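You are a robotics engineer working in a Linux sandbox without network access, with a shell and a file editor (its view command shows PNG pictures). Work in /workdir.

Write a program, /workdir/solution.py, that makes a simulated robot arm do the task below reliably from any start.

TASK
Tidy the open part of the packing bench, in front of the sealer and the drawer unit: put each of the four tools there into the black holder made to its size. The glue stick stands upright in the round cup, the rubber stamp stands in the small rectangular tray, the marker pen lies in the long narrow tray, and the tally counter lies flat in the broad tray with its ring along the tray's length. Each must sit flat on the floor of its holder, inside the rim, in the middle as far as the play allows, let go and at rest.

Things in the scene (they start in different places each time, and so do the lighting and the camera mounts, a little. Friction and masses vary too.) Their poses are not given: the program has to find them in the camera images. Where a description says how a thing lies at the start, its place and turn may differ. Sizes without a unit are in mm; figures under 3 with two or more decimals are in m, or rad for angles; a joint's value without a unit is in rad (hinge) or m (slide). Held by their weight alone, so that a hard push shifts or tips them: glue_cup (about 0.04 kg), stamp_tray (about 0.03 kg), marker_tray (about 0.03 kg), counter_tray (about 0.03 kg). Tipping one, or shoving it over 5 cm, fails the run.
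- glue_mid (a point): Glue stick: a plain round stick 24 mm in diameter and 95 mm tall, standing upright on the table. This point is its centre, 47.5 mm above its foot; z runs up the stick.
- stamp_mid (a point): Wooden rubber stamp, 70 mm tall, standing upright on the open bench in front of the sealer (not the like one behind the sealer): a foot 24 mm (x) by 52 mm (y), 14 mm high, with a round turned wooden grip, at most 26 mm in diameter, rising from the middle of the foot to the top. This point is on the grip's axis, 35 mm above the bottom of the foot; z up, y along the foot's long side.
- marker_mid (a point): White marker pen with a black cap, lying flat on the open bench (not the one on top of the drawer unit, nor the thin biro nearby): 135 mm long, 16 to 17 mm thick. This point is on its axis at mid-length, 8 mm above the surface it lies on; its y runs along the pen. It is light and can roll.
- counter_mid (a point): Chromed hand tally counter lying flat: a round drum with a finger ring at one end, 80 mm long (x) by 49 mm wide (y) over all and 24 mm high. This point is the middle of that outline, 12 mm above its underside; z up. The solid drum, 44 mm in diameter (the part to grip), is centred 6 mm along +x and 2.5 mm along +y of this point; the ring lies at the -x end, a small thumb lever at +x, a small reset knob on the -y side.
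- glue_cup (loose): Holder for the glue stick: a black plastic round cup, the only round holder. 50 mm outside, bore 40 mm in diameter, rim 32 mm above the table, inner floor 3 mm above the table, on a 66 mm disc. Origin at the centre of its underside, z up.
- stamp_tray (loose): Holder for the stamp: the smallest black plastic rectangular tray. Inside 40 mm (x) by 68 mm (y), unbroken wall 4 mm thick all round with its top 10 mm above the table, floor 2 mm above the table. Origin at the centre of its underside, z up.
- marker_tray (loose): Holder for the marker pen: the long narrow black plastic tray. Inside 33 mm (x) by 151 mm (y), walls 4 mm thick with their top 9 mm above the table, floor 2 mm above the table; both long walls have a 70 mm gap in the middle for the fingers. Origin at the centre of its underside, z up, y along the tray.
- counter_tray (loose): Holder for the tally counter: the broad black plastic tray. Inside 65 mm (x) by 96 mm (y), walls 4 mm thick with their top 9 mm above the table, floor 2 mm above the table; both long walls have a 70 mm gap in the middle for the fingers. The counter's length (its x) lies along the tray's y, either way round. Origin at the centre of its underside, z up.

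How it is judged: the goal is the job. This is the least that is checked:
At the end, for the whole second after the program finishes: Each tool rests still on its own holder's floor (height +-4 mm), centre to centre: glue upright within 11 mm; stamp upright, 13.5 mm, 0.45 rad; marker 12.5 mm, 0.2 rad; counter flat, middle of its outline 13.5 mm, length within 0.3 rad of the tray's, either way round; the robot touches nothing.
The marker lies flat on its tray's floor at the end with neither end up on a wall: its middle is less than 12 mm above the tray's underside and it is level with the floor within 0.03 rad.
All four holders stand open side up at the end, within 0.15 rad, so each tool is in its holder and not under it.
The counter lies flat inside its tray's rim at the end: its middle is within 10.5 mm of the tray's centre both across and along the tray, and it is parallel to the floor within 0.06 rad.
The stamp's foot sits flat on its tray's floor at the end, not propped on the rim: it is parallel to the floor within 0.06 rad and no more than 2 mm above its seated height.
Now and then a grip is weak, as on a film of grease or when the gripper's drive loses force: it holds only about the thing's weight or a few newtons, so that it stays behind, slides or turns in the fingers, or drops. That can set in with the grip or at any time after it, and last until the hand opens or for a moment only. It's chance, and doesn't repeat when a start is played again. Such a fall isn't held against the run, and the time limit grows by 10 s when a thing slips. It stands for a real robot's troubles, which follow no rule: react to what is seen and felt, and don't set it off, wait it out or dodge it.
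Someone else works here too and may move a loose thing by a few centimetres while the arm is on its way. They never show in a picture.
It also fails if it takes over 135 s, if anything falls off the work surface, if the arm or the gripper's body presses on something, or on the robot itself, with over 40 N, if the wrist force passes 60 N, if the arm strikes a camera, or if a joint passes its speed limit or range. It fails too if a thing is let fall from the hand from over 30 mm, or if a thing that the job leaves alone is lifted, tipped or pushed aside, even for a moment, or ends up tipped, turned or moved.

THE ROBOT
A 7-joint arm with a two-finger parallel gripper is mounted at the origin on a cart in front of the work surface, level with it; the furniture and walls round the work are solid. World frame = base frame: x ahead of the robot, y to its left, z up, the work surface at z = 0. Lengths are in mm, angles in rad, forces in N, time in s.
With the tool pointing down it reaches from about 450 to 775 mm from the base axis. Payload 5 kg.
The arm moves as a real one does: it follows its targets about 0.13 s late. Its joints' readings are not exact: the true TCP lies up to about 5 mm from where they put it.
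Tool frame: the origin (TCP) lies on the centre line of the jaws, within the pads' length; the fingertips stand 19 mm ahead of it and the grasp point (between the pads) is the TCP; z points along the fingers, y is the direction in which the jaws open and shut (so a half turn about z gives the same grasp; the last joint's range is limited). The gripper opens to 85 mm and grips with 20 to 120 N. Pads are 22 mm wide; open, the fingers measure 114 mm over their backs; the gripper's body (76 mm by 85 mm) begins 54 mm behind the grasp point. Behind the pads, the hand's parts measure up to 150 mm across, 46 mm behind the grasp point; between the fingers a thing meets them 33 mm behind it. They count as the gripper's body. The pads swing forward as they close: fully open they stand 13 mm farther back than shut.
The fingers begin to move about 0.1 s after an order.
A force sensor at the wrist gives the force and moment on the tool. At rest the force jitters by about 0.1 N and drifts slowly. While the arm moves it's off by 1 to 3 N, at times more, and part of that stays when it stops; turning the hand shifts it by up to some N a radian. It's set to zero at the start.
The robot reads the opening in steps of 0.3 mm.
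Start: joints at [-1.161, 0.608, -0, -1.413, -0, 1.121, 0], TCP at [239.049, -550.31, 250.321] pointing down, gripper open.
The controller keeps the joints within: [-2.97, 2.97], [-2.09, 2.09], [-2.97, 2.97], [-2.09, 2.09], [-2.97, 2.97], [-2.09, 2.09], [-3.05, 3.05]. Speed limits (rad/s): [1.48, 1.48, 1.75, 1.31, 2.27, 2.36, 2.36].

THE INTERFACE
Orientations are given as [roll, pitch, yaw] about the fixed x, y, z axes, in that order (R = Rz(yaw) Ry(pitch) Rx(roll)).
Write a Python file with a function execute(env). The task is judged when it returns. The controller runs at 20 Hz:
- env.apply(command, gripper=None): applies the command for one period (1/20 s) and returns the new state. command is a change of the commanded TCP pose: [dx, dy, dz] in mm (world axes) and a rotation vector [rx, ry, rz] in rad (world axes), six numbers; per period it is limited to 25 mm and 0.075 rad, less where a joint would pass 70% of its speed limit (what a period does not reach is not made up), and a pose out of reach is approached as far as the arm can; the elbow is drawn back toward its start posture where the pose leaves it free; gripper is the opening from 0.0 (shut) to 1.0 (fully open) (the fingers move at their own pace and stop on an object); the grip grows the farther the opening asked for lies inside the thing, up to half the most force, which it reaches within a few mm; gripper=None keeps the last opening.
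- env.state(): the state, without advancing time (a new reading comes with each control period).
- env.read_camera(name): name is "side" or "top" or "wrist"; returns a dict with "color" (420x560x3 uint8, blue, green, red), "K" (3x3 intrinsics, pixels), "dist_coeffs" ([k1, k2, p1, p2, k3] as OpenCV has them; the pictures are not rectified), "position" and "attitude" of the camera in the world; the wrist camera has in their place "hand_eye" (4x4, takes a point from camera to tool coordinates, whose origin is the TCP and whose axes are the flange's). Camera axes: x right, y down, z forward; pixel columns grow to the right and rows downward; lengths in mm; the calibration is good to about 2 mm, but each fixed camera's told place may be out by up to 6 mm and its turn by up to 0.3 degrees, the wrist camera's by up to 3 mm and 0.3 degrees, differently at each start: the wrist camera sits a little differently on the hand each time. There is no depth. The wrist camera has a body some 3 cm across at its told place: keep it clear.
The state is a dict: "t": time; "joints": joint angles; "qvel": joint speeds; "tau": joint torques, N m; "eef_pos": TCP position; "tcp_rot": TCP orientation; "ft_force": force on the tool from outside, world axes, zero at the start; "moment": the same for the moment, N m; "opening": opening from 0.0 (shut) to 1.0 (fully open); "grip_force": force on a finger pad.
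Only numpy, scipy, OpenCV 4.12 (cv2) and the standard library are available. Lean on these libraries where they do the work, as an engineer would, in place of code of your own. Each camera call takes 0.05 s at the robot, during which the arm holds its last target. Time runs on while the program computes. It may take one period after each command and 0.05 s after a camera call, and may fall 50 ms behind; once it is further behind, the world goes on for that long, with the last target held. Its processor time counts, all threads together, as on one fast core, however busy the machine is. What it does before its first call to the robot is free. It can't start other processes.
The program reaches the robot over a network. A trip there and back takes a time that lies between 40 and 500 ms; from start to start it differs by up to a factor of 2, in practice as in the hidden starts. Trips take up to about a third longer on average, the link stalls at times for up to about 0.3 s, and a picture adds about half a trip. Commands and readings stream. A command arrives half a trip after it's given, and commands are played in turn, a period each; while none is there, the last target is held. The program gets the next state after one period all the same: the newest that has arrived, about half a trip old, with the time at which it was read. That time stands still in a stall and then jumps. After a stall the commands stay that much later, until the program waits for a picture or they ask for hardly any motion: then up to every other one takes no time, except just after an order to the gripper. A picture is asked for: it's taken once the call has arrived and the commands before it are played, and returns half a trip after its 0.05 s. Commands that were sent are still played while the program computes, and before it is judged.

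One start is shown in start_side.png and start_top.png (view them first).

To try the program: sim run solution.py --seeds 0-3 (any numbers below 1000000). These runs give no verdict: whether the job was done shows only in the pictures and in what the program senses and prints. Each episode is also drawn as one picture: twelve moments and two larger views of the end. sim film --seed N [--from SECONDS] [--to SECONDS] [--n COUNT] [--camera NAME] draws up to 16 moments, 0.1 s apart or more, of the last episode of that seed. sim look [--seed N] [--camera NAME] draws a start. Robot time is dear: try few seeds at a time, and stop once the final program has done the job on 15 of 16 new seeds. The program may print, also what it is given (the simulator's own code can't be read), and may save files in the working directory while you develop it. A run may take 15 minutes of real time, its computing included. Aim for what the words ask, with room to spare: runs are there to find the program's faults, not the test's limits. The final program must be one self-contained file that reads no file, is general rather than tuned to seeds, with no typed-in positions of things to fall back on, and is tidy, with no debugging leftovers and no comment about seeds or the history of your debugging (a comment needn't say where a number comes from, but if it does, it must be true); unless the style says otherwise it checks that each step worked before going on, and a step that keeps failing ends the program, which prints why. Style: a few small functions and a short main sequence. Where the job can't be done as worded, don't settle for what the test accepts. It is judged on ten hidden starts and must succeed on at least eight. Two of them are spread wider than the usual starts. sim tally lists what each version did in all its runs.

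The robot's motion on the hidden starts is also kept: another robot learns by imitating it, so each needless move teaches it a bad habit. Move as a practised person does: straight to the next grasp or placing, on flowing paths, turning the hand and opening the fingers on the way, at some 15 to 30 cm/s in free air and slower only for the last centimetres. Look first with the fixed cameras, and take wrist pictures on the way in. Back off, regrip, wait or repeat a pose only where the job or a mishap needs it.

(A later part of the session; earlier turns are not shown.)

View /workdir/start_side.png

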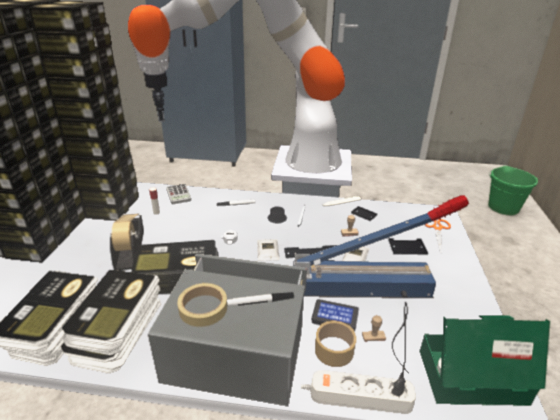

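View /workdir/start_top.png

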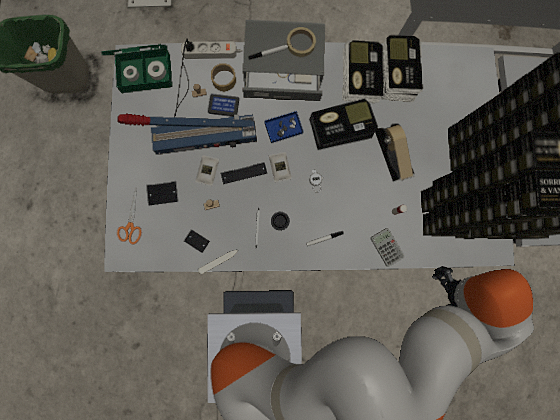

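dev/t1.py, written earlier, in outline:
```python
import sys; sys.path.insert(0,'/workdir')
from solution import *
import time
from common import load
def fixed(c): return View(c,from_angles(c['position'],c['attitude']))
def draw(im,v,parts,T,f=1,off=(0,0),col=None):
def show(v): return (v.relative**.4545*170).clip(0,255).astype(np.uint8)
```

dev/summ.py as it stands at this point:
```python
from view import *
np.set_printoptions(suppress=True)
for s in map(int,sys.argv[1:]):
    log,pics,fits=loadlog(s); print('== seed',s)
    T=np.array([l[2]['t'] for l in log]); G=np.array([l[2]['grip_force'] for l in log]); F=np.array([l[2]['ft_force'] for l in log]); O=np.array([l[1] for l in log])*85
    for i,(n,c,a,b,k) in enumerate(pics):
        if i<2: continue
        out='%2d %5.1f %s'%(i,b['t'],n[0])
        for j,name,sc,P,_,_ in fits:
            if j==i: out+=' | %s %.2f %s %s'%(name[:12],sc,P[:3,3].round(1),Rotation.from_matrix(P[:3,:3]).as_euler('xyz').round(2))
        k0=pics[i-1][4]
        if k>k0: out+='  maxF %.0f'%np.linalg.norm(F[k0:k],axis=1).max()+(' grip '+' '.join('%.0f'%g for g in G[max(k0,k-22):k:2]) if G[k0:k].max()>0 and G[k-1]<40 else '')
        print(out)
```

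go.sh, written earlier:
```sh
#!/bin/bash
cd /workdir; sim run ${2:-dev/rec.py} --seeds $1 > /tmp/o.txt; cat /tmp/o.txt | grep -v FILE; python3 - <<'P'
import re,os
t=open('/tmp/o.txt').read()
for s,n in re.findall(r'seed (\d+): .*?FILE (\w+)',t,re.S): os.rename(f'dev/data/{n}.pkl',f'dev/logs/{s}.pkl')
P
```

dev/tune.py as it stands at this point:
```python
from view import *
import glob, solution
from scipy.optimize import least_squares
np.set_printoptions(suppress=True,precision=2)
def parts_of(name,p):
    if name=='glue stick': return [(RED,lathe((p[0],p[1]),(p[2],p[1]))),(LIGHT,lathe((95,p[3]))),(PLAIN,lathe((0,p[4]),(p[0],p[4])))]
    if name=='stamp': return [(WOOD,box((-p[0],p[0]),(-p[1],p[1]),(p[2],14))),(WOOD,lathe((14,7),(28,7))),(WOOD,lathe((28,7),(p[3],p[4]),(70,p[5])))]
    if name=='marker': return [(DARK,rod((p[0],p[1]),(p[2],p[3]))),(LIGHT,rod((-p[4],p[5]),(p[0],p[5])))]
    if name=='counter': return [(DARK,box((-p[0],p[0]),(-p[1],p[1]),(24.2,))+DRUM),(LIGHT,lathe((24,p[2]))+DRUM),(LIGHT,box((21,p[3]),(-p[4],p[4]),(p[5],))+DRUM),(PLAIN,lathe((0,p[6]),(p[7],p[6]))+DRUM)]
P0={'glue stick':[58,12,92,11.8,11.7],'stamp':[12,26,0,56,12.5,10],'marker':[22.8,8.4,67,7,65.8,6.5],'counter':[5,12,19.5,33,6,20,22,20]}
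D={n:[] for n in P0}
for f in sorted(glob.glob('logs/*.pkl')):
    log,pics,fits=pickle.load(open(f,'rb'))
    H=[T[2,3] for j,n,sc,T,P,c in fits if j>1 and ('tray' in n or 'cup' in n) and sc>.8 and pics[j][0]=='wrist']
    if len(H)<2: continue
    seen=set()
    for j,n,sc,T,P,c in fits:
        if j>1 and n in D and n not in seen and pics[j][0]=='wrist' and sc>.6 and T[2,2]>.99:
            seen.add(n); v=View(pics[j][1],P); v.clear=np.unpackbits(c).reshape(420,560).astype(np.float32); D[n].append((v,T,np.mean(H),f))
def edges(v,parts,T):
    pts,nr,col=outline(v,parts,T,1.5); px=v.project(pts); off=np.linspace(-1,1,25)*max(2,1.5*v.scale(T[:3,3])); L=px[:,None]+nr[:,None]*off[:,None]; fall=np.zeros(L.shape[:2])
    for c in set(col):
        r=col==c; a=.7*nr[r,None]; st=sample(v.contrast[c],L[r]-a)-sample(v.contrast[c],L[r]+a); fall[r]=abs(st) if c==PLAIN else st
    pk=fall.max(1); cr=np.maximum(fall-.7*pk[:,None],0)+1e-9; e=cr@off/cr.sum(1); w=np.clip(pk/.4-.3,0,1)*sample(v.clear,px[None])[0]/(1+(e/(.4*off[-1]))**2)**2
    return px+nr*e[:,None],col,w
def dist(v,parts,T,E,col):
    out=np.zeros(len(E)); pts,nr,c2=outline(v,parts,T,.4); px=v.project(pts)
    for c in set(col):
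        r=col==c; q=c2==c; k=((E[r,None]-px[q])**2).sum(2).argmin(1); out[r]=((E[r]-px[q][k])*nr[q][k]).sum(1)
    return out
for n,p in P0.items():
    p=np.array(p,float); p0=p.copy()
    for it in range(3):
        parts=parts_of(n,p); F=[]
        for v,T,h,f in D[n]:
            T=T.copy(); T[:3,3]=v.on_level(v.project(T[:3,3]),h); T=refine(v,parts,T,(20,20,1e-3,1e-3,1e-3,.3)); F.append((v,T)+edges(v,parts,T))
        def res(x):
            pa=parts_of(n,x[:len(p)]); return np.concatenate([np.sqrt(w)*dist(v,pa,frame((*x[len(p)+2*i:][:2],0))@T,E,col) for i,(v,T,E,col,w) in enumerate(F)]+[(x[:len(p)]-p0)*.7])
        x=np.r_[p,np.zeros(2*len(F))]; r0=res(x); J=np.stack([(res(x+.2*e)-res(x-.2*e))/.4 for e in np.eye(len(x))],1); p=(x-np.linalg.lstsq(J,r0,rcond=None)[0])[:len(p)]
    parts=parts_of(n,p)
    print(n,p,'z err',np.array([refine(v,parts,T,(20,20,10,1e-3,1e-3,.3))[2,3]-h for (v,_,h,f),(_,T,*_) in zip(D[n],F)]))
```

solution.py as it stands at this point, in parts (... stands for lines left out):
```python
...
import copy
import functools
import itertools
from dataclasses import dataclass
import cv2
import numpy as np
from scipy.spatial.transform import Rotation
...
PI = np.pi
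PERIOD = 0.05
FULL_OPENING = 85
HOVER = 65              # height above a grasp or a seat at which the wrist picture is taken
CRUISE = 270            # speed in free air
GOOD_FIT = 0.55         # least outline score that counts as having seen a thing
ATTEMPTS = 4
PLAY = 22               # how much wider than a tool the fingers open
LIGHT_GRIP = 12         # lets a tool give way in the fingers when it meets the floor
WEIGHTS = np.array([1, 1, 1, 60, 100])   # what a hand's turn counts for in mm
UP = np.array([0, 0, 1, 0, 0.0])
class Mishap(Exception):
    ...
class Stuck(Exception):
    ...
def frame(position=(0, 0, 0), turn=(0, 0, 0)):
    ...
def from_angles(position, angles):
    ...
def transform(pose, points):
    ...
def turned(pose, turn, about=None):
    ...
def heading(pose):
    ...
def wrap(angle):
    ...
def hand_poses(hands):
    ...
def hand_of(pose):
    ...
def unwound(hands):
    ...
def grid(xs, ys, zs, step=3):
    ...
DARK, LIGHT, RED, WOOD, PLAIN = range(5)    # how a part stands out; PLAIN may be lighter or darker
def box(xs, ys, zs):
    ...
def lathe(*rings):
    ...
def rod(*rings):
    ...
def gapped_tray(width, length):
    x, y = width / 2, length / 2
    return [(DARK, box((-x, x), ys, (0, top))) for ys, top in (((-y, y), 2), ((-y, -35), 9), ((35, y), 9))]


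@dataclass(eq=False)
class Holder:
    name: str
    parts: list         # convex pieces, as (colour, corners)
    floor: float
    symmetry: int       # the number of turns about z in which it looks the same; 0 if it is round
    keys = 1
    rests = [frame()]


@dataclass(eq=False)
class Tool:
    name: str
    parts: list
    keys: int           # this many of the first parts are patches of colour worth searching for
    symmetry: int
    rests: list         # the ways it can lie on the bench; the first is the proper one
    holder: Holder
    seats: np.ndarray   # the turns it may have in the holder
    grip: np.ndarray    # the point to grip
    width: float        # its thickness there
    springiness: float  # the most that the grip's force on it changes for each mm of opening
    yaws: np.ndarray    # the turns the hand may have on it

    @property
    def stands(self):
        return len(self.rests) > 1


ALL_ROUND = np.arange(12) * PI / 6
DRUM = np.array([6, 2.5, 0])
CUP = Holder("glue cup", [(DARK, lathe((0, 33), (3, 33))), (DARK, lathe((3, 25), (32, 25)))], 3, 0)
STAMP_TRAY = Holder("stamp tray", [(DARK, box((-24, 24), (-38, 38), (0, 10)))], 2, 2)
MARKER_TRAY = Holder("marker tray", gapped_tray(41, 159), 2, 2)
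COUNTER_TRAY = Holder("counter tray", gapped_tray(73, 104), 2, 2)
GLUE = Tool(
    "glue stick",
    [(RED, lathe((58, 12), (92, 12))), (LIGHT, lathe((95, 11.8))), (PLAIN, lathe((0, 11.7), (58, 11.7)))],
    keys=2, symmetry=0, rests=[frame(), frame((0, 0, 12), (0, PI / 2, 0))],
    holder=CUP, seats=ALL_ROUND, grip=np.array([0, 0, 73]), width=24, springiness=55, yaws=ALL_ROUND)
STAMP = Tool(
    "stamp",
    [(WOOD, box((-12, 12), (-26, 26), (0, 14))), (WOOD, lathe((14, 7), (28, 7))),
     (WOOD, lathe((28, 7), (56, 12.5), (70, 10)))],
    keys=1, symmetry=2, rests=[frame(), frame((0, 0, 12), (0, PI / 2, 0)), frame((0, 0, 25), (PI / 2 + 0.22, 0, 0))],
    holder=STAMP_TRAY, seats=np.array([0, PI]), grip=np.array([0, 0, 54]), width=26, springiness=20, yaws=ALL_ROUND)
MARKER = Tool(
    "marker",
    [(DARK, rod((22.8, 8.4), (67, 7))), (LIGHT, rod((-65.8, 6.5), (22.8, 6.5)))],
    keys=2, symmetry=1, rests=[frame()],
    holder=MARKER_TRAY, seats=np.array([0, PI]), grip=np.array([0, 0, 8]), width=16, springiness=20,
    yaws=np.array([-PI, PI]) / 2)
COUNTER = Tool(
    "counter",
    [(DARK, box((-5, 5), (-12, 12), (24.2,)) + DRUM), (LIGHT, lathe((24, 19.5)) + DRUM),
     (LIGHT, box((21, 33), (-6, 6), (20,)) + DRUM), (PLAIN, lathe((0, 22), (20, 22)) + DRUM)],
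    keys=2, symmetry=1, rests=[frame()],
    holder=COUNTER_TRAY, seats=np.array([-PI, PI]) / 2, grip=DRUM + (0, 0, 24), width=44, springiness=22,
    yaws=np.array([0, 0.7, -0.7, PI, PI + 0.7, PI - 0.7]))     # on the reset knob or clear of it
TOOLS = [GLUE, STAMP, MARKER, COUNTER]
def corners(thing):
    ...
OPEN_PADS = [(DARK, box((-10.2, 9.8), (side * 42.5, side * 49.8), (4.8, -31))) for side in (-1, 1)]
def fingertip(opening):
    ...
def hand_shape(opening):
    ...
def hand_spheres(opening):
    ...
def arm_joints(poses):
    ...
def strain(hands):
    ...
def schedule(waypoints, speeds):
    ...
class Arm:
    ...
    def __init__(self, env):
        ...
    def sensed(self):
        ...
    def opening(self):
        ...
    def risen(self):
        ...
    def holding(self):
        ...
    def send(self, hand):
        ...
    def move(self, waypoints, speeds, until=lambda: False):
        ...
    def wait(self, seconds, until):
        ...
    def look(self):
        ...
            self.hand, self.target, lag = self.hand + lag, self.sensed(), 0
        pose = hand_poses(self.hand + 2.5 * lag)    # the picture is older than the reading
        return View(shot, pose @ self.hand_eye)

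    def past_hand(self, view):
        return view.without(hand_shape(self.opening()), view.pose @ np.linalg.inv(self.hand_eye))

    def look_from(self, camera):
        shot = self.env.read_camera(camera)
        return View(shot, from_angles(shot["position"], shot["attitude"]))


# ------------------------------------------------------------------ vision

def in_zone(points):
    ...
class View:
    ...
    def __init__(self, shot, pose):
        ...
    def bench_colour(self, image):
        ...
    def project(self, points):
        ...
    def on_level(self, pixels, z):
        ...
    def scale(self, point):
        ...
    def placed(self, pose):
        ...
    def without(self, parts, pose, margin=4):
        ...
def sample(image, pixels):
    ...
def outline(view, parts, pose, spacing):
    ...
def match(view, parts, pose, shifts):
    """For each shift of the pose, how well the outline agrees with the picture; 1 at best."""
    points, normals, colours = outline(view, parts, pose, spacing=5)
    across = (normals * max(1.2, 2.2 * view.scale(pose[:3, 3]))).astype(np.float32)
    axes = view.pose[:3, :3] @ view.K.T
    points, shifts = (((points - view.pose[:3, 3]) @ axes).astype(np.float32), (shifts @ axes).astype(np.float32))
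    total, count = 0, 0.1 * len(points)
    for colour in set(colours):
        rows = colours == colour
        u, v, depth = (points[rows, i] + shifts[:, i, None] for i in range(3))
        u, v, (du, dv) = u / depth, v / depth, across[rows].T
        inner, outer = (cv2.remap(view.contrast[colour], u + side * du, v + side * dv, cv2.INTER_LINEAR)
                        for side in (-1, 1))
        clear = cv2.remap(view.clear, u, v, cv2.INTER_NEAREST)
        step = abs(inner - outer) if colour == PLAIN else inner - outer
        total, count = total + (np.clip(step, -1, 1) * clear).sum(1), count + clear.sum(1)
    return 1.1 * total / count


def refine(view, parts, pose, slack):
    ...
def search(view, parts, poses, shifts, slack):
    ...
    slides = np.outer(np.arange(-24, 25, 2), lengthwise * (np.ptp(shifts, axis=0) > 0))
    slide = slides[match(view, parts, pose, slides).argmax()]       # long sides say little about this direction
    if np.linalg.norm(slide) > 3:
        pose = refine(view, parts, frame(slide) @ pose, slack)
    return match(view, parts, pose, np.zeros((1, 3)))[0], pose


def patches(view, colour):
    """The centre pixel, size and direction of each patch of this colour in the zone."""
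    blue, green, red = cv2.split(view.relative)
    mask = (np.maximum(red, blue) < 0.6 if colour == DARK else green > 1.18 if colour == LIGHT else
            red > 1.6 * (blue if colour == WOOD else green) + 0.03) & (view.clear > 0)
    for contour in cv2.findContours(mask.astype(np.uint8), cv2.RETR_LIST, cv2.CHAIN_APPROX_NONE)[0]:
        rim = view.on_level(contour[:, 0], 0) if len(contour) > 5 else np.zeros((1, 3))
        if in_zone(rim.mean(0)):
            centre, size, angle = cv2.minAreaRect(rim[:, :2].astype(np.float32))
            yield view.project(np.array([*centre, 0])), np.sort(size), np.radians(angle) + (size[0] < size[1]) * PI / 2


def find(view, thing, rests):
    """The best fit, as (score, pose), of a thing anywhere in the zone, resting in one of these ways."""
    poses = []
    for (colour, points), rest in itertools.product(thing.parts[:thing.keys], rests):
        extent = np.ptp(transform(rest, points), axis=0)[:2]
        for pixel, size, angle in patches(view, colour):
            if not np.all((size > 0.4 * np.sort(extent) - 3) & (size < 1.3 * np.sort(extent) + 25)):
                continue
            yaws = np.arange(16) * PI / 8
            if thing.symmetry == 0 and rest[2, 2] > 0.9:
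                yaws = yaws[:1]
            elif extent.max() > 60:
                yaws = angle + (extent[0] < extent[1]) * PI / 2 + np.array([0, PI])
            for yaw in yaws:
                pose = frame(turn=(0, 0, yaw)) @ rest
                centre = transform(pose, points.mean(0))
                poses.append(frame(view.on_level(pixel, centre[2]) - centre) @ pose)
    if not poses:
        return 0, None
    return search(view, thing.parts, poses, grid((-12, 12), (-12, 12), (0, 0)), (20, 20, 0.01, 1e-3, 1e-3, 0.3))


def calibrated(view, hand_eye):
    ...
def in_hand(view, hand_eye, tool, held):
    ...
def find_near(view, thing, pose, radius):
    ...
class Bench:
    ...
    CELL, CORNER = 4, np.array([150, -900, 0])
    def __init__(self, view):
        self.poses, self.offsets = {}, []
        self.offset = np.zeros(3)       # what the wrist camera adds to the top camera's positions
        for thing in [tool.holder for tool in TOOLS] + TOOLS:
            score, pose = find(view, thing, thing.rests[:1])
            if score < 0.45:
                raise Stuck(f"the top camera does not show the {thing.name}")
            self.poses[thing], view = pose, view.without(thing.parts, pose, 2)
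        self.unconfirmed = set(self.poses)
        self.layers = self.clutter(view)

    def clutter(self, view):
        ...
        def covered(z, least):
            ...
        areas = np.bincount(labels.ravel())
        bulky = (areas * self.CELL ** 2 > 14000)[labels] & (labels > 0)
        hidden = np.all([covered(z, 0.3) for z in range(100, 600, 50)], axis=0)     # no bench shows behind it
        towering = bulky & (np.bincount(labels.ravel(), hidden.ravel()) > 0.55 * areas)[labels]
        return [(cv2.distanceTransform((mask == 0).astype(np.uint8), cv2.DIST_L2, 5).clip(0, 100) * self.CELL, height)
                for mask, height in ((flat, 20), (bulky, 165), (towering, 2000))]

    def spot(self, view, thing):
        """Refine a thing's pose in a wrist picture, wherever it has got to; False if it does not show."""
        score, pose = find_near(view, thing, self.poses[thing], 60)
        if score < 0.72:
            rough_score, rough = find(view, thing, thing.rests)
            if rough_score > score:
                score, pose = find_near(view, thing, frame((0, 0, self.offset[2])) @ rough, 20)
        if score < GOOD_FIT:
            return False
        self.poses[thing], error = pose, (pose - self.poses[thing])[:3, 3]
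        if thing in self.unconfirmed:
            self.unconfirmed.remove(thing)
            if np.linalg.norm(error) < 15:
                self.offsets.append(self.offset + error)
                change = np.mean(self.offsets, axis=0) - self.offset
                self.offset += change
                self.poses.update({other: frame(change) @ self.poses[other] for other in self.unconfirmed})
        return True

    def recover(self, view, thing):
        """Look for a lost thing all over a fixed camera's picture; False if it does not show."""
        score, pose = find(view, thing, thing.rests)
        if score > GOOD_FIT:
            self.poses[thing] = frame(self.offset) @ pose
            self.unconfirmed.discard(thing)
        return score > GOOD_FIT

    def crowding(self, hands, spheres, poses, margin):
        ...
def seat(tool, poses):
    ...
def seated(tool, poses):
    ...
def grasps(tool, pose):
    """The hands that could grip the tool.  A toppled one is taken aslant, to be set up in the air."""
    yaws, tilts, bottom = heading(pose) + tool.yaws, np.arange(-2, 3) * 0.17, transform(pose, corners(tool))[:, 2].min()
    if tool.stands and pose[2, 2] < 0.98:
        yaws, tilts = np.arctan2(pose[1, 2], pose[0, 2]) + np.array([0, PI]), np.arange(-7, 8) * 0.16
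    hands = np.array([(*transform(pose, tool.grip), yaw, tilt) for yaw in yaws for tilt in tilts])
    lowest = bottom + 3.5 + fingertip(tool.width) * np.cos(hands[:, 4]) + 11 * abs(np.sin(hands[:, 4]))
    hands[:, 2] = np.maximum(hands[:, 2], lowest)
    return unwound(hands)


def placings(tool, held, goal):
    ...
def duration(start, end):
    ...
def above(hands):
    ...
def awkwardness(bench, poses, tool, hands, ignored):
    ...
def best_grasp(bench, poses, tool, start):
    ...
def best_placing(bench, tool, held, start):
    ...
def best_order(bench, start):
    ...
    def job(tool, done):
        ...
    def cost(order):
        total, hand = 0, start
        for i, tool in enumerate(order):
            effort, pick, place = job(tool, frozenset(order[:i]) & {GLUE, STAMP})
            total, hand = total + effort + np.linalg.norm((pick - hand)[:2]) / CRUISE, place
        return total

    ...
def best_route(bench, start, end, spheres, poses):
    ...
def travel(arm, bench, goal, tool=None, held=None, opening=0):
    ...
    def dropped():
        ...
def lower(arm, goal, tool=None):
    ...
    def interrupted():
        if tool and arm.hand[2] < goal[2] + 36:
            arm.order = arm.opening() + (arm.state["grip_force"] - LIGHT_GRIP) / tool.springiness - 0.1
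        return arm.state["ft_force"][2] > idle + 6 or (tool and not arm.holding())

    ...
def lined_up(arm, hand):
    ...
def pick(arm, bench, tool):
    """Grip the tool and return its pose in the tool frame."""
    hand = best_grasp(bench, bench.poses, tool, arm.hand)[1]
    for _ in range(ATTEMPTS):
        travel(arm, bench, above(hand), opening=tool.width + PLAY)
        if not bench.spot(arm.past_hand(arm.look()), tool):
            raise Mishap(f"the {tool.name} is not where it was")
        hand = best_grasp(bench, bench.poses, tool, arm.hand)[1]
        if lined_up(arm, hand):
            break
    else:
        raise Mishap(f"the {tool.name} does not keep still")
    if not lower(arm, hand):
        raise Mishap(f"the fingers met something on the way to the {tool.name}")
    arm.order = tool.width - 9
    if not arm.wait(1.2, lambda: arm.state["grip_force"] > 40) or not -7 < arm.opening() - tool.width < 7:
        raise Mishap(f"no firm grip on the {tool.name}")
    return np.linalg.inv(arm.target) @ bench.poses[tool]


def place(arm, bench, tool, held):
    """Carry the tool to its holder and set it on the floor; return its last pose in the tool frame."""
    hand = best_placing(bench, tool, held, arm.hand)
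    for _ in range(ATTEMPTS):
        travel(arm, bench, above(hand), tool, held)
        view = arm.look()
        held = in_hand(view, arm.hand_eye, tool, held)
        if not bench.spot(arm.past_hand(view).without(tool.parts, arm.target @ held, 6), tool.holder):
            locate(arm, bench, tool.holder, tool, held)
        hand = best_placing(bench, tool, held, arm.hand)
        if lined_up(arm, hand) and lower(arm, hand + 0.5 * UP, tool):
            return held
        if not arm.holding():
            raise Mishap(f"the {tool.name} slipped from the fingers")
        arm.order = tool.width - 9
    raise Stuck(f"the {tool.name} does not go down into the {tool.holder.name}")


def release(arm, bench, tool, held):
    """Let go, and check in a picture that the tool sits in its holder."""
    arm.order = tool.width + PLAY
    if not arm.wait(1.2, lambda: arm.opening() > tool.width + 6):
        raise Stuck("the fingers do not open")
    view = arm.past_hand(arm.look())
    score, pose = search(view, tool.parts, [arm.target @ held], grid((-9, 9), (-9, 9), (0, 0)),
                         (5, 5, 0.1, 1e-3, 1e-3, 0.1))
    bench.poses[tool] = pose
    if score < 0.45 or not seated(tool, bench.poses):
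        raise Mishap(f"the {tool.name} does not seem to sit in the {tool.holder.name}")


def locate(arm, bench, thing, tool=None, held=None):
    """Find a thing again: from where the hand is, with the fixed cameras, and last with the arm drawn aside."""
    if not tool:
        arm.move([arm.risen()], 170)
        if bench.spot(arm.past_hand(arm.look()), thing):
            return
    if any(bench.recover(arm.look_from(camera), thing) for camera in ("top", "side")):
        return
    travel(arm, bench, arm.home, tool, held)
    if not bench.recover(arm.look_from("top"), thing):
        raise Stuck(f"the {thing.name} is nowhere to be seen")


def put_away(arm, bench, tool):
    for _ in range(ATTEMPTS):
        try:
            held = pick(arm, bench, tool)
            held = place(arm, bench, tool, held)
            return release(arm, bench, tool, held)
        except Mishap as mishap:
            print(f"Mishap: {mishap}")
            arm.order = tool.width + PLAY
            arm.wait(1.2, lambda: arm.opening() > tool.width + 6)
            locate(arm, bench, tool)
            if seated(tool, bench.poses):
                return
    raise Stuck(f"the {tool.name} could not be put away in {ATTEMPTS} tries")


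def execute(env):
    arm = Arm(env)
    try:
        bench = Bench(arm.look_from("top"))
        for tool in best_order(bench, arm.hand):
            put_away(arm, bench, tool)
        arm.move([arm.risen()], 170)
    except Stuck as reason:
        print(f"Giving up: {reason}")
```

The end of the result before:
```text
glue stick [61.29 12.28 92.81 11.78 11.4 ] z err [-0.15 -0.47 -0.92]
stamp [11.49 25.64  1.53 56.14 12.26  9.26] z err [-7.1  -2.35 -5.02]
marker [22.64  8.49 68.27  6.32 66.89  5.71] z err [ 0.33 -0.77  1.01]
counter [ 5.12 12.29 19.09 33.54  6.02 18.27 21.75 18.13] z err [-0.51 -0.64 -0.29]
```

```bash
cd /workdir/dev; python3 - <<'E'
s=open('tune.py').read()
s=s.replace("lathe((28,7),(p[3],p[4]),(70,p[5])))]","lathe((28,p[7]),(p[3],p[4]),(p[6],p[5])))]").replace("(p[2],14))),(WOOD,lathe((14,7)","(p[2],p[8]))),(WOOD,lathe((14,7)").replace("[12,26,0,56,12.5,10]","[11.5,25.6,1.5,56,12.3,9.3,69,7,14]").replace("for it in range(3)","for it in range(6)")
s=s.replace("for n,p in P0.items():","for n,p in P0.items():\n    if len(sys.argv)>1 and n not in sys.argv: continue")
s+='''    ims=[]
    for v,T,*_ in F[:6]:
        c=v.project(T[:3,3]+(0,0,25)); off=(c-60).astype(int); im=cv2.resize(show(v)[off[1]:off[1]+120,off[0]:off[0]+120],None,fx=5,fy=5,interpolation=cv2.INTER_CUBIC); draw(im,v,parts,T,5,off); ims.append(im)
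    cv2.imwrite('/tmp/m0.png',np.hstack(ims[:3]))
'''
open('tune.py','w').write(s)
E
python3 tune.py stamp
```

View /tmp/m0.png

```text
stamp [11.43 25.65  4.62 55.6  12.47  9.39 67.03  7.01 12.48] z err [-1.16  0.53 -0.37]
```

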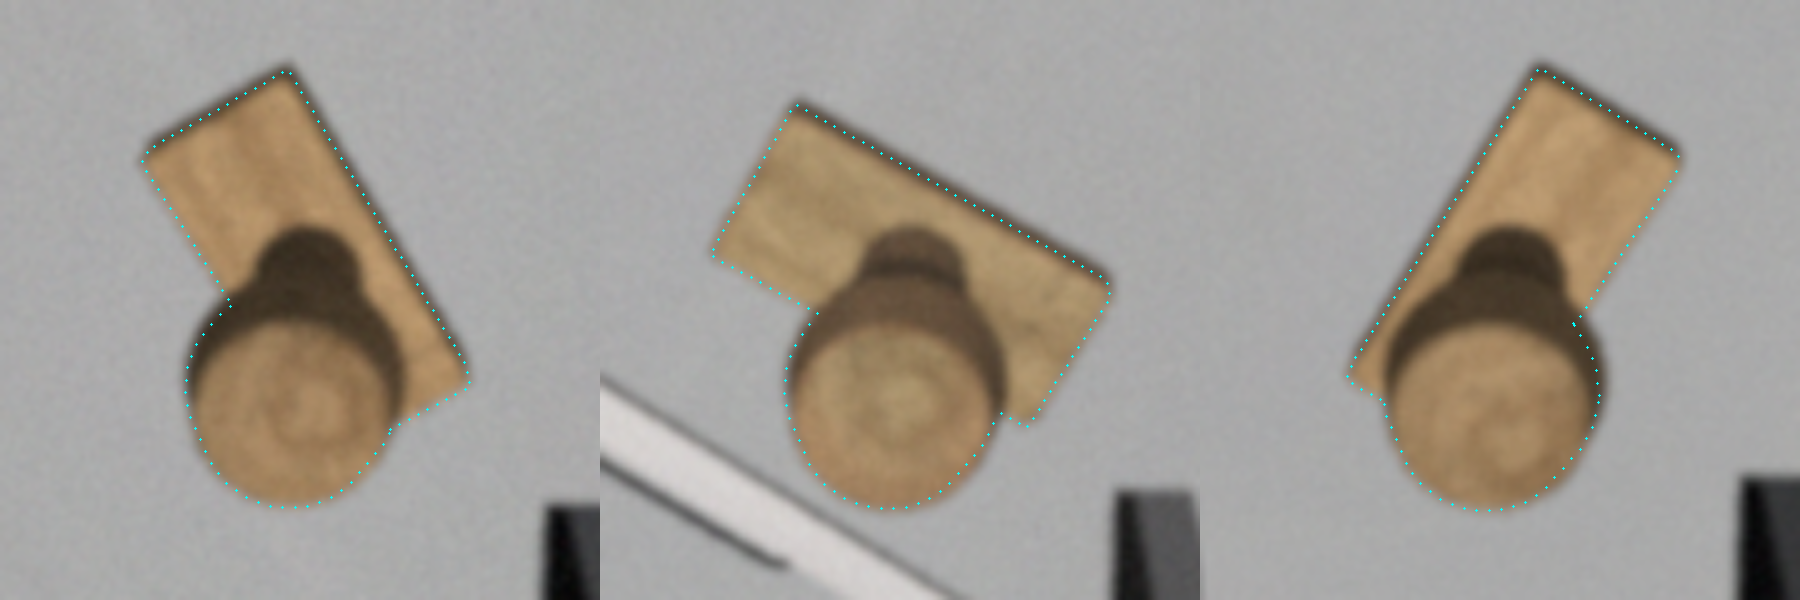

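```bash
cd /workdir; python3 - <<'E'
s=open('solution.py').read()
def rep(a,b,n=1):
    global s
    assert s.count(a)==n,(s.count(a),a); s=s.replace(a,b)
rep("[(RED, lathe((58, 12), (92, 12))), (LIGHT, lathe((95, 11.8))), (PLAIN, lathe((0, 11.7), (58, 11.7)))]","[(RED, lathe((61, 12.3), (93, 12.3))), (LIGHT, lathe((95, 11.8))), (PLAIN, lathe((0, 11.4), (61, 11.4)))]")
rep("box((-12, 12), (-26, 26), (0, 14))), (WOOD, lathe((14, 7), (28, 7)))","box((-11.4, 11.4), (-25.6, 25.6), (4.5, 12.5))), (WOOD, lathe((12.5, 7), (28, 7)))")
rep("(56, 12.5), (70, 10)","(55.6, 12.5), (67, 9.4)")
rep("rod((22.8, 8.4), (67, 7))","rod((22.6, 8.5), (68.2, 6.3))"); rep("rod((-65.8, 6.5), (22.8, 6.5))","rod((-66.9, 5.8), (22.6, 5.8))")
rep("box((-5, 5), (-12, 12), (24.2,))","box((-5.1, 5.1), (-12.3, 12.3), (24.2,))"); rep("lathe((24, 19.5))","lathe((24, 19.1))")
rep("box((21, 33), (-6, 6), (20,))","box((21, 33.5), (-6, 6), (18.3,))"); rep("lathe((0, 22), (20, 22))","lathe((0, 21.7), (18.1, 21.7))")
rep("    springiness: float  # the most that the grip's force on it changes for each mm of opening\n","")
import re
s=re.sub(r" springiness=\d+,","",s)
rep("width=16,\n    yaws=","width=16, yaws=")
rep('''        if tool and arm.hand[2] < goal[2] + 36:
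            arm.order = arm.opening() + (arm.state["grip_force"] - LIGHT_GRIP) / tool.springiness - 0.1
        return arm.state["ft_force"][2] > idle + 6 or (tool and not arm.holding())
''','''        grip = arm.state["grip_force"]
        if tool:
            arm.order = arm.opening() + (grip - LIGHT_GRIP) / GRIP_STIFFNESS - 0.1
        return arm.state["ft_force"][2] > idle + 6 or (tool and grip < 0.3)
''')
rep("UP = np","GRIP_STIFFNESS = 62     # more than the grip's force changes for a mm of opening on any of the tools\nUP = np")
rep('''        if not arm.holding():
            raise Mishap(f"the {tool.name} slipped from the fingers")
        arm.order = tool.width - 9
''','''        arm.order = tool.width - 9
''')
rep("bottom + 3.5 +","bottom + 4 +")
rep("        u, v, (du, dv) = u / depth, v / depth, across[rows].T\n","        u, v, (du, dv) = u / np.maximum(depth, 10), v / np.maximum(depth, 10), across[rows].T\n")
a=s.index("def patches("); b=s.index("            yaws = np.arange(16)")
s=s[:a]+'''def patches(view, colour, extent):
    """The centre pixel and direction of the few patches of this colour in the zone nearest this extent."""
    blue, green, red = cv2.split(view.relative)
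    mask = (np.maximum(red, blue) < 0.6 if colour == DARK else green > 1.18 if colour == LIGHT else
            red > 1.6 * (blue if colour == WOOD else green) + 0.03) & (view.clear > 0)
    found = []
    for contour in cv2.findContours(mask.astype(np.uint8), cv2.RETR_LIST, cv2.CHAIN_APPROX_NONE)[0]:
        rim = view.on_level(contour[:, 0], 0) if len(contour) > 5 else np.zeros((1, 3))
        if in_zone(rim.mean(0)):
            centre, size, angle = cv2.minAreaRect(rim[:, :2].astype(np.float32))
            misfit = abs(np.log((np.sort(size) + 5) / (np.sort(extent) + 2))).sum()
            found.append((misfit, view.project(np.array([*centre, 0])), np.radians(angle + 90 * (size[0] < size[1]))))
    return [patch[1:] for patch in sorted(found, key=lambda patch: patch[0])[:5] if patch[0] < 1.5]


def find(view, thing, rests):
    """The best fit, as (score, pose), of a thing anywhere in the zone, resting in one of these ways."""
    poses = []
    for (colour, points), rest in itertools.product(thing.parts[:thing.keys], rests):
        extent = np.ptp(transform(rest, points), axis=0)[:2]
        for pixel, angle in patches(view, colour, extent):
'''+s[b:]
a=s.index("        self.poses[thing], error = pose,"); b=s.index("    def recover(")
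s=s[:a]+'''        if abs(pose[2, 3] - self.offset[2]) < 6.5:      # else it lies on top of something
            self.heights += [pose[2, 3]] * (3 if isinstance(thing, Holder) else 1)
            level = np.mean(self.heights + self.heights[-1:] * 3 * isinstance(thing, Holder))
            pose[:3, 3] = view.on_level(view.project(pose[:3, 3]), level)
        self.poses[thing], error = pose, (pose - self.poses[thing])[:3, 3]
        if thing in self.unconfirmed and np.linalg.norm(error) < 15:
            self.offsets.append((self.offset + error)[:2])
        self.unconfirmed.discard(thing)
        change = np.r_[np.mean(self.offsets or [(0, 0)], axis=0), np.mean(self.heights or [0])] - self.offset
        self.offset += change
        self.poses.update({other: frame(change) @ self.poses[other] for other in self.unconfirmed})
        return True

'''+s[b:]
rep("self.poses, self.offsets = {}, []","self.poses, self.offsets, self.heights = {}, [], []")
rep("        total, hand = 0, start\n","        total, hand = 1.5 * (order[0] is MARKER), start     # its low grasp gains from knowing the bench's height\n")
open('solution.py','w').write(s)
E
cd dev; python3 t1.py | cut -c1-60; cat > t7.py <<'E'
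from t1 import *
# scores of the best false match once the real thing is masked out, and of the side camera
for s in range(0,24,2):
    d=load(s); v=fixed(d['top']); b=Bench(v); sd=fixed(d['side']); out=''
    for t in TOOLS:
        t0=time.time(); f,_=find(v.without(t.parts,b.poses[t],3),t,t.rests); sc,T=find(sd,t,t.rests); f2,_=find(sd.without(t.parts,b.poses[t],8),t,t.rests); g,G=find(v,t,t.rests)
        out+=' | %s top %.2f(%.0f,%.1f) false %.2f side %.2f(%.0f) false %.2f'%(t.name[:3],g,np.linalg.norm((G-b.poses[t])[:3,3]),G[2,2],f,sc,np.linalg.norm((T-b.poses[t])[:3,3]) if T is not None else -1,f2)
    print(s,out,'%.1f'%(time.time()-t0))
E
python3 t7.py
```

```text
0 1.00 1.00 1.00 1.00 0.79 1.00 0.95 0.97 1.32s 0.14s  | glu
1 1.00 1.00 0.99 1.00 0.70 1.00 0.95 0.90 1.50s 0.14s  | glu
2 1.00 1.00 1.00 1.00 0.77 0.99 0.97 0.90 1.25s 0.17s  | glu
3 1.00 1.00 0.99 1.00 0.70 0.99 1.00 0.97 1.47s 0.17s  | cou
4 1.00 1.00 1.00 0.99 0.78 1.00 0.98 0.91 1.05s 0.16s  | cou
5 1.00 1.00 1.00 1.00 0.73 1.00 0.98 0.79 1.11s 0.10s  | glu
6 1.00 0.99 1.00 1.00 0.72 0.97 0.96 0.76 1.07s 0.09s  | cou
7 1.00 1.00 1.00 1.00 0.72 1.00 1.00 0.83 0.78s 0.10s  | glu
8 1.00 1.00 1.00 1.00 0.78 1.00 0.99 0.92 1.22s 0.16s  | sta
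9 1.00 1.00 1.00 1.00 0.73 0.99 0.96 0.97 1.50s 0.13s  | sta
10 1.00 1.00 1.00 1.00 0.76 0.99 0.97 0.94 1.37s 0.12s  | co
11 1.00 1.00 1.00 0.99 0.71 0.99 0.93 0.96 1.38s 0.19s  | st
12 1.00 1.00 1.00 0.99 0.75 1.00 0.99 0.90 1.36s 0.08s  | gl
13 1.00 1.00 1.00 1.00 0.71 1.00 0.96 0.81 0.77s 0.09s  | co
14 1.00 1.00 1.00 1.00 0.73 0.99 0.99 0.88 0.94s 0.11s  | gl
15 1.00 1.00 1.00 0.99 0.76 1.00 1.00 0.80 1.00s 0.18s  | co
16 1.00 1.00 0.99 1.00 0.72 1.00 0.94 0.90 0.97s 0.09s  | st
17 1.00 0.99 1.00 1.00 0.73 1.00 0.94 0.89 0.78s 0.09s  | co
18 1.00 1.00 1.00 1.00 0.79 0.99 0.99 0.98 1.05s 0.14s  | st
19 1.00 1.00 1.00 1.00 0.78 1.00 0.94 0.78 0.88s 0.10s  | co
20 1.00 1.00 1.00 1.00 0.72 0.97 0.83 0.94 1.06s 0.09s  | st
21 1.00 1.00 0.99 1.00 0.72 0.97 0.93 0.95 1.21s 0.13s  | gl
22 1.00 1.00 1.00 1.00 0.82 0.99 0.96 0.81 1.19s 0.13s  | co
23 1.00 1.00 1.00 0.99 0.74 1.00 0.93 0.96 1.09s 0.09s  | co
0  | glu top 0.79(0,1.0) false 0.47 side 0.53(572) false 0.53 | sta top 1.00(0,1.0) false 0.67 side 0.60(321) false 0.60 | mar top 0.95(0,1.0) false 0.38 side 0.68(9) false 0.66 | cou top 0.97(0,1.0) false 0.49 side 0.61(6) false 0.39 1.0
2  | glu top 0.77(0,1.0) false 0.56 side 0.85(16) false 0.47 | sta top 0.99(0,1.0) false 0.66 side 0.58(362) false 0.58 | mar top 0.97(0,1.0) false 0.49 side 0.82(10) false 0.63 | cou top 0.90(0,1.0) false 0.40 side 0.44(307) false 0.44 0.8
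4  | glu top 0.78(0,1.0) false 0.57 side 0.83(12) false 0.54 | sta top 1.00(0,1.0) false 0.67 side 0.74(365) false 0.74 | mar top 0.98(0,1.0) false 0.61 side 0.79(13) false 0.59 | cou top 0.91(0,1.0) false 0.49 side 0.53(11) false 0.42 0.8
6  | glu top 0.72(0,1.0) false 0.53 side 0.57(190) false 0.57 | sta top 0.97(0,1.0) false 0.67 side 0.64(224) false 0.64 | mar top 0.96(0,1.0) false 0.55 side 0.94(8) false 0.64 | cou top 0.76(0,1.0) false 0.40 side 0.64(22) false 0.40 0.8
8  | glu top 0.78(0,1.0) false 0.56 side 0.59(130) false 0.59 | sta top 1.00(0,1.0) false 0.70 side 0.70(608) false 0.70 | mar top 0.99(0,1.0) false 0.50 side 0.64(417) false 0.64 | cou top 0.92(0,1.0) false 0.53 side 0.58(2) false 0.43 1.0
10  | glu top 0.76(0,1.0) false 0.43 side 0.74(3) false 0.58 | sta top 0.99(0,1.0) false 0.60 side 0.72(334) false 0.72 | mar top 0.97(0,1.0) false 0.53 side 0.93(11) false 0.64 | cou top 0.94(0,1.0) false 0.45 side 0.62(13) false 0.53 1.1
12  | glu top 0.75(0,1.0) false 0.49 side 0.87(8) false 0.55 | sta top 1.00(0,1.0) false 0.68 side 0.59(763) false 0.59 | mar top 0.99(0,1.0) false 0.57 side 0.65(358) false 0.65 | cou top 0.90(0,1.0) false 0.46 side 0.45(694) false 0.45 0.8
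14  | glu top 0.73(0,1.0) false 0.51 side 0.88(16) false 0.59 | sta top 0.99(0,1.0) false 0.67 side 0.62(233) false 0.62 | mar top 0.99(0,1.0) false 0.56 side 0.58(282) false 0.58 | cou top 0.88(0,1.0) false 0.51 side 0.66(15) false 0.59 1.8
16  | glu top 0.72(0,1.0) false 0.57 side 0.85(19) false 0.55 | sta top 1.00(0,1.0) false 0.69 side 0.74(174) false 0.74 | mar top 0.94(0,1.0) false 0.63 side 0.38(179) false 0.38 | cou top 0.90(0,1.0) false 0.35 side 0.52(23) false 0.50 1.1
18  | glu top 0.79(0,1.0) false 0.58 side 0.67(4) false 0.47 | sta top 0.99(0,1.0) false 0.68 side 0.58(492) false 0.58 | mar top 0.99(0,1.0) false 0.56 side 0.82(10) false 0.63 | cou top 0.98(0,1.0) false 0.52 side 0.64(9) false 0.51 0.9
20  | glu top 0.72(0,1.0) false 0.47 side 0.83(13) false 0.56 | sta top 0.97(0,1.0) false 0.73 side 0.57(641) false 0.57 | mar top 0.83(0,1.0) false 0.55 side 0.72(4) false 0.74 | cou top 0.94(0,1.0) false 0.51 side 0.59(413) false 0.59 1.3
22  | glu top 0.82(0,1.0) false 0.49 side 0.82(5) false 0.56 | sta top 0.99(0,1.0) false 0.68 side 0.83(7) false 0.56 | mar top 0.96(0,1.0) false 0.63 side 0.92(12) false 0.61 | cou top 0.81(0,1.0) false 0.35 side 0.64(7) false 0.49 0.9
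```

```bash
cd /workdir; python3 - <<'E'
s=open('solution.py').read()
def rep(a,b,n=1):
    global s
    assert s.count(a)==n,(s.count(a),a); s=s.replace(a,b)
rep("def patches(view, colour, extent):","def patches(view, colour, extent, allowed):")
rep("of this colour in the zone nearest this extent","of this colour nearest this extent")
rep("        if in_zone(rim.mean(0)):","        if len(rim) > 1 and allowed(rim.mean(0)):")
rep("def find(view, thing, rests):","def find(view, thing, rests, allowed):")
rep("of a thing anywhere in the zone, resting","of a thing at any allowed place, resting")
rep("patches(view, colour, extent):\n            yaws","patches(view, colour, extent, allowed):\n            yaws")
rep("find(view, thing, thing.rests[:1])","find(view, thing, thing.rests[:1], in_zone)")
rep("        self.layers = self.clutter(view)\n","        self.layers, self.first_view = self.clutter(view), view\n")
rep('''    def spot(self''','''    def uncluttered(self, point):
        x, y, _ = (point - self.CORNER - self.offset) / self.CELL
        return in_zone(point) and self.layers[0][0][round(x), round(y)] > 8

    def spot(self''')
rep('''            rough_score, rough = find(view, thing, thing.rests)
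            if rough_score > score:
                score, pose = find_near(view, thing, frame((0, 0, self.offset[2])) @ rough, 20)
''','''            rough_score, rough = find(view, thing, thing.rests, self.uncluttered)
            if rough_score > max(score, 0.65):
                score, pose = find_near(view, thing, frame((0, 0, self.offset[2])) @ rough, 20)
''')
rep('''        """Look for a lost thing all over a fixed camera's picture; False if it does not show."""
        score, pose = find(view, thing, thing.rests)
''','''        """Look for a lost thing in a new top picture, but not in the clutter; False if it does not show."""
        change = cv2.blur(abs(view.relative - self.first_view.relative).max(2), (5, 5))

        def allowed(point):
            return in_zone(point) and (self.uncluttered(point) or sample(change, view.project(point)[None, None]) > 0.2)

        score, pose = find(view, thing, thing.rests, allowed)
''')
a=s.index("def locate("); b=s.index("def put_away(")
s=s[:a]+'''def look_again(arm, bench, thing, tool=None, held=None):
    """Draw the arm out of the top camera's way and find a thing that the wrist camera has lost."""
    travel(arm, bench, arm.home, tool, held)
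    if not bench.recover(arm.look_from_top(), thing):
        raise Stuck(f"the {thing.name} is nowhere to be seen")


def retrace(arm, bench, tool):
    """After a mishap, open the hand and find the tool, first from above where it was last felt."""
    spot, arm.order = np.r_[arm.state["eef_pos"][:2], arm.hand[2:]], tool.width + PLAY
    arm.wait(1.2, lambda: arm.opening() > tool.width + 6)
    spot[2] = max(spot[2], arm.clear_height, 135)
    travel(arm, bench, spot, opening=FULL_OPENING)
    if not bench.spot(arm.past_hand(arm.look()), tool):
        look_again(arm, bench, tool)


'''+s[b:]
rep("locate(arm, bench, tool.holder, tool, held)","look_again(arm, bench, tool.holder, tool, held)")
rep('''            arm.order = tool.width + PLAY
            arm.wait(1.2, lambda: arm.opening() > tool.width + 6)
            locate(arm, bench, tool)
''','''            retrace(arm, bench, tool)
''')
rep('''    def look_from(self, camera):
        shot = self.env.read_camera(camera)''','''    def look_from_top(self):
        shot = self.env.read_camera("top")''')
rep('arm.look_from("top")','arm.look_from_top()')
open('solution.py','w').write(s)
E
dev/go.sh 2-5; cd dev; python3 summ.py 2 3 4 5
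```

```text
seed 2: ran (42.25 s, 0.84 s of it while the program computed)
  peaks (forces smoothed over 0.04 s; joint_speed as a share of its limit): {'wrist_N': 28.02, 'joint_speed': 0.56}; upsets: ['glue was moved 19 mm at 2.4 s']
  printed:
    Mishap: the stamp slipped from the fingers
seed 3: ran (34.27 s, 0.88 s of it while the program computed)
  peaks (forces smoothed over 0.04 s; joint_speed as a share of its limit): {'wrist_N': 10.07, 'joint_speed': 0.56}; upsets: ['glue was moved 25 mm at 2.0 s']
  printed:
seed 4: stopped at 32.48 s: the force at the wrist passed 60 N (32.48 s, 0.79 s of it while the program computed)
  peaks (forces smoothed over 0.04 s; joint_speed as a share of its limit): {'wrist_N': 63.42, 'joint_speed': 0.6}
  printed:
seed 5: ran (35.83 s, 0.57 s of it while the program computed)
  peaks (forces smoothed over 0.04 s; joint_speed as a share of its limit): {'wrist_N': 28.34, 'joint_speed': 0.56}
  printed:
seed 2 drawn, picture: /workdir/pics/film_34_2.png
seed 3 drawn, picture: /workdir/pics/film_34_3.png
seed 4 drawn, picture: /workdir/pics/film_34_4.png
seed 5 drawn, picture: /workdir/pics/film_34_5.png
4 run
== seed 2
 2   3.1 w | glue stick 0.74 [ 592.9 -343.8    1.7] [0.   0.   0.07]  maxF 3
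 3   7.1 w | glue stick 0.73 [-0.3 -0.  72.7] [-3.14 -0.   -1.04] | glue stick 0.73 [-0.4 -0.  72.7] [-3.14 -0.   -1.03] | glue cup 0.98 [ 399.6 -188.3    1. ] [ 0.    0.   -0.03]  maxF 4
 4   8.9 w | glue stick 0.65 [ 399.6 -188.8    4.5] [-0.    0.   -0.04]  maxF 1 grip 18 18 18 18 18 18 18 18 18 18 0
 5  10.5 w | stamp 0.97 [ 505.4 -221.8    1.2] [ 0.   -0.    0.39]  maxF 3
 6  13.9 w | stamp 0.98 [ 505.  -221.3    1.4] [ 0.   -0.    0.38]  maxF 8 grip 0 0 0 0 0 0 0 0 0 0 0
 7  14.8 w | stamp 0.97 [ 505.  -220.8    1.4] [ 0.   -0.    0.39]  maxF 1
 8  19.6 w | stamp 0.79 [-0.5 -0.5 52. ] [-3.11 -0.02 -1.05] | stamp tray 0.96 [348.2 331.8   1.5] [0.   0.   2.49]  maxF 12
 9  21.3 w | stamp 0.94 [348.3 332.6   4. ] [ 0.   -0.   -0.66]  maxF 28 grip 35 35 31 24 24 22 21 21 18 0 0
10  25.1 w | marker 0.97 [ 623.1 -300.8    1.4] [ 0.   -0.   -2.88]  maxF 3
11  29.9 w | marker 0.77 [-0.3 -0.7 23.3] [-3.14  0.    1.58] | marker tray 0.90 [428.9 229.4   1.7] [-0.   -0.    2.68]  maxF 6
12  32.0 w | marker 0.60 [429.1 228.3   4.2] [ 0.  -0.   2.7]  maxF 1 grip 32 26 26 26 23 23 23 23 23 8 0
13  34.4 w | counter 0.93 [679.2  38.2   1.7] [-0.   -0.    0.98]  maxF 3
14  38.3 w | counter 0.86 [10.  -2.5 22.6] [ 3.14 -0.17 -3.14] | counter tray 0.97 [615.  319.7   2. ] [-0.   -0.    2.65]  maxF 38
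15  40.1 w | counter 0.82 [614.6 319.4   4.5] [ 0.   -0.    1.08]  maxF 2 grip 20 19 19 15 15 15 15 15 15 15 0
== seed 3
 2   2.6 w | counter 0.90 [ 496.3 -397.8    1.3] [ 0.    0.   -1.07]  maxF 3
 3   8.0 w | counter 0.87 [-6.1  2.  23.9] [-3.14 -0.    0.02] | counter tray 0.94 [367.5 315.6   1.9] [-0.   -0.   -3.12]  maxF 9 grip 27 27 27 27 27 27 27 27 27 27 27
 4   9.6 w | counter 0.88 [367.3 314.2   4.4] [ 0.    0.   -1.55]  maxF 2 grip 20 19 20 15 15 15 15 15 15 3 0
 5  12.1 w | marker 0.97 [616.4  42.4   1.8] [ 0.   -0.   -2.88]  maxF 3
 6  15.5 w | marker 0.75 [-0.1 -0.8 23.3] [-3.14  0.    1.59] | marker 0.68 [11.3 -0.1 19.8] [-2.78  0.    1.62] | marker tray 0.92 [434.9 166.3   2. ] [ 0.   -0.    2.79]  maxF 8
 7  17.2 w | marker 0.62 [434.9 165.7   4.5] [ 0.  -0.   2.8]  maxF 2 grip 37 37 28 26 24 23 23 18 18 5 0
 8  18.9 w | stamp 0.99 [523.9 292.4   1.9] [-0.    0.    2.51]  maxF 3
 9  23.7 w | stamp 0.90 [-0.6 -0.3 52.5] [3.11 0.02 2.09] | stamp tray 0.96 [ 356.6 -290.6    1.8] [ 0.    0.   -3.01]  maxF 8
10  25.3 w | stamp 0.96 [ 356.4 -290.6    4.3] [-0.    0.   -3.03]  maxF 5 grip 35 35 24 24 22 21 21 17 17 0 0
11  26.9 w | glue stick 0.88 [ 417.9 -151.     1.7] [ 0.   -0.   -0.01]  maxF 2
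12  30.6 w | glue stick 0.79 [-0.8 -0.1 73.9] [-3.13 -0.   -1.03] | glue cup 0.98 [ 603.2 -336.8    1.9] [ 0.   -0.   -0.01]  maxF 7
13  32.1 w | glue stick 0.76 [ 603.1 -337.9    5.4] [ 0.   -0.   -0.06]  maxF 2 grip 19 18 17 17 10 10 10 10 10 0 0
== seed 4
 2   4.3 w | counter 0.94 [452.1  92.9   1.9] [ 0.   -0.    0.65]  maxF 5
 3   7.8 w | counter 0.90 [ 6.8  2.2 24. ] [-3.14  0.   -2.45] | counter tray 0.94 [610.  281.6   2.4] [-0.    0.    3.11]  maxF 29
 4   9.4 w | counter 0.83 [609.6 282.3   4.9] [-0.   -0.    1.53]  maxF 11 grip 36 36 27 24 23 21 21 17 17 17 0
 5  11.5 w | stamp 1.00 [336.4 267.1   2.3] [ 0.  -0.   2.4]  maxF 2
 6  16.3 w | stamp 0.87 [-0.8  0.1 54.9] [3.13 0.02 2.62] | stamp tray 0.96 [ 647.8 -216.4    2.1] [-0.    0.    2.48]  maxF 17
 7  17.9 w | stamp 0.99 [ 647.7 -216.     4.6] [-0.   -0.    2.48]  maxF 5 grip 36 37 36 25 25 22 22 22 18 18 0
 8  19.9 w | glue stick 0.84 [645.3  17.9   2.1] [ 0.   -0.   -0.05]  maxF 2
 9  23.8 w | glue stick 0.79 [-0.5 -0.1 72.5] [-3.12 -0.01 -1.03] | glue cup 0.98 [ 582.  -339.3    2.2] [ 0.   -0.    0.03]  maxF 5
10  25.3 w | glue stick 0.77 [ 582.1 -339.5    5.7] [ 0.   -0.    0.03]  maxF 3 grip 18 18 14 14 12 12 12 12 12 12 0
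11  26.9 w | marker 0.97 [ 543.6 -217.4    2.1] [ 0.    0.   -2.53]  maxF 3
12  30.2 w | marker 0.62 [ 3.1 -1.2 23.3] [-3.14  0.    1.56] | marker 0.79 [16.9  0.2 10.8] [-2.71 -0.    1.62] | marker tray 0.88 [ 407.9 -267.2    2.1] [ 0.  -0.   2.8]  maxF 9
13  31.4 w | marker 0.72 [16.9 -0.  10.8] [-2.71 -0.    1.61] | marker 0.83 [ -2.5   0.8 -14. ] [-1.41 -0.04  1.72] | marker tray 0.89 [ 408.  -267.8    1.9] [-0.   -0.    2.81]  maxF 2
== seed 5
 2   3.1 w | glue stick 0.83 [ 586.3 -408.3    1.8] [ 0. -0. -0.]  maxF 3
 3   8.3 w | glue stick 0.83 [-0.7 -0.1 72.1] [-3.12  0.   -1.55] | glue cup 0.97 [424.  237.8   1.3] [-0.    0.   -0.04]  maxF 17
 4  10.0 w | glue stick 0.82 [423.5 237.4   4.8] [ 0.   -0.   -0.08]  maxF 2 grip 18 18 18 18 18 18 18 18 18 18 0
 5  13.2 w | marker 0.97 [ 644.5 -263.8    1.7] [ 0.    0.   -2.53]  maxF 3
 6  16.9 w | marker 0.73 [-0.2 -1.2 23.3] [-3.14  0.    1.56] | marker 0.81 [13.3 -0.  13.3] [-2.77  0.    1.61] | marker tray 0.91 [ 509.1 -147.9    2. ] [ 0.   -0.    2.66]  maxF 6
 7  18.6 w | marker 0.59 [ 506.5 -147.5    4.5] [ 0.   -0.    2.65]  maxF 3 grip 38 37 37 26 26 24 24 24 18 18 0
 8  20.7 w | counter 0.80 [ 393.8 -283.5    1.9] [ 0.    0.   -1.12]  maxF 3
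 9  24.8 w | counter 0.81 [-6.   2.4 24. ] [ 3.14 -0.   -0.  ] | counter tray 0.94 [488.2 113.7   1.9] [-0.    0.    2.77]  maxF 45
10  26.4 w | counter 0.81 [488.1 113.3   4.4] [-0.    0.   -1.94]  maxF 2 grip 37 37 23 22 22 20 20 20 20 0 0
11  28.3 w | stamp 1.00 [633.5  49.6   2.1] [0.   0.   2.11]  maxF 3
12  31.9 w | stamp 0.76 [-8.6  0.3 51.3] [3.06 0.15 2.6 ] | stamp tray 0.94 [643.1 313.3   2.2] [-0.   0.   2.8]  maxF 12
13  33.5 w | stamp 0.99 [643.  314.1   4.7] [ 0.   -0.    2.79]  maxF 30 grip 37 37 37 25 25 23 23 23 18 19 0
```

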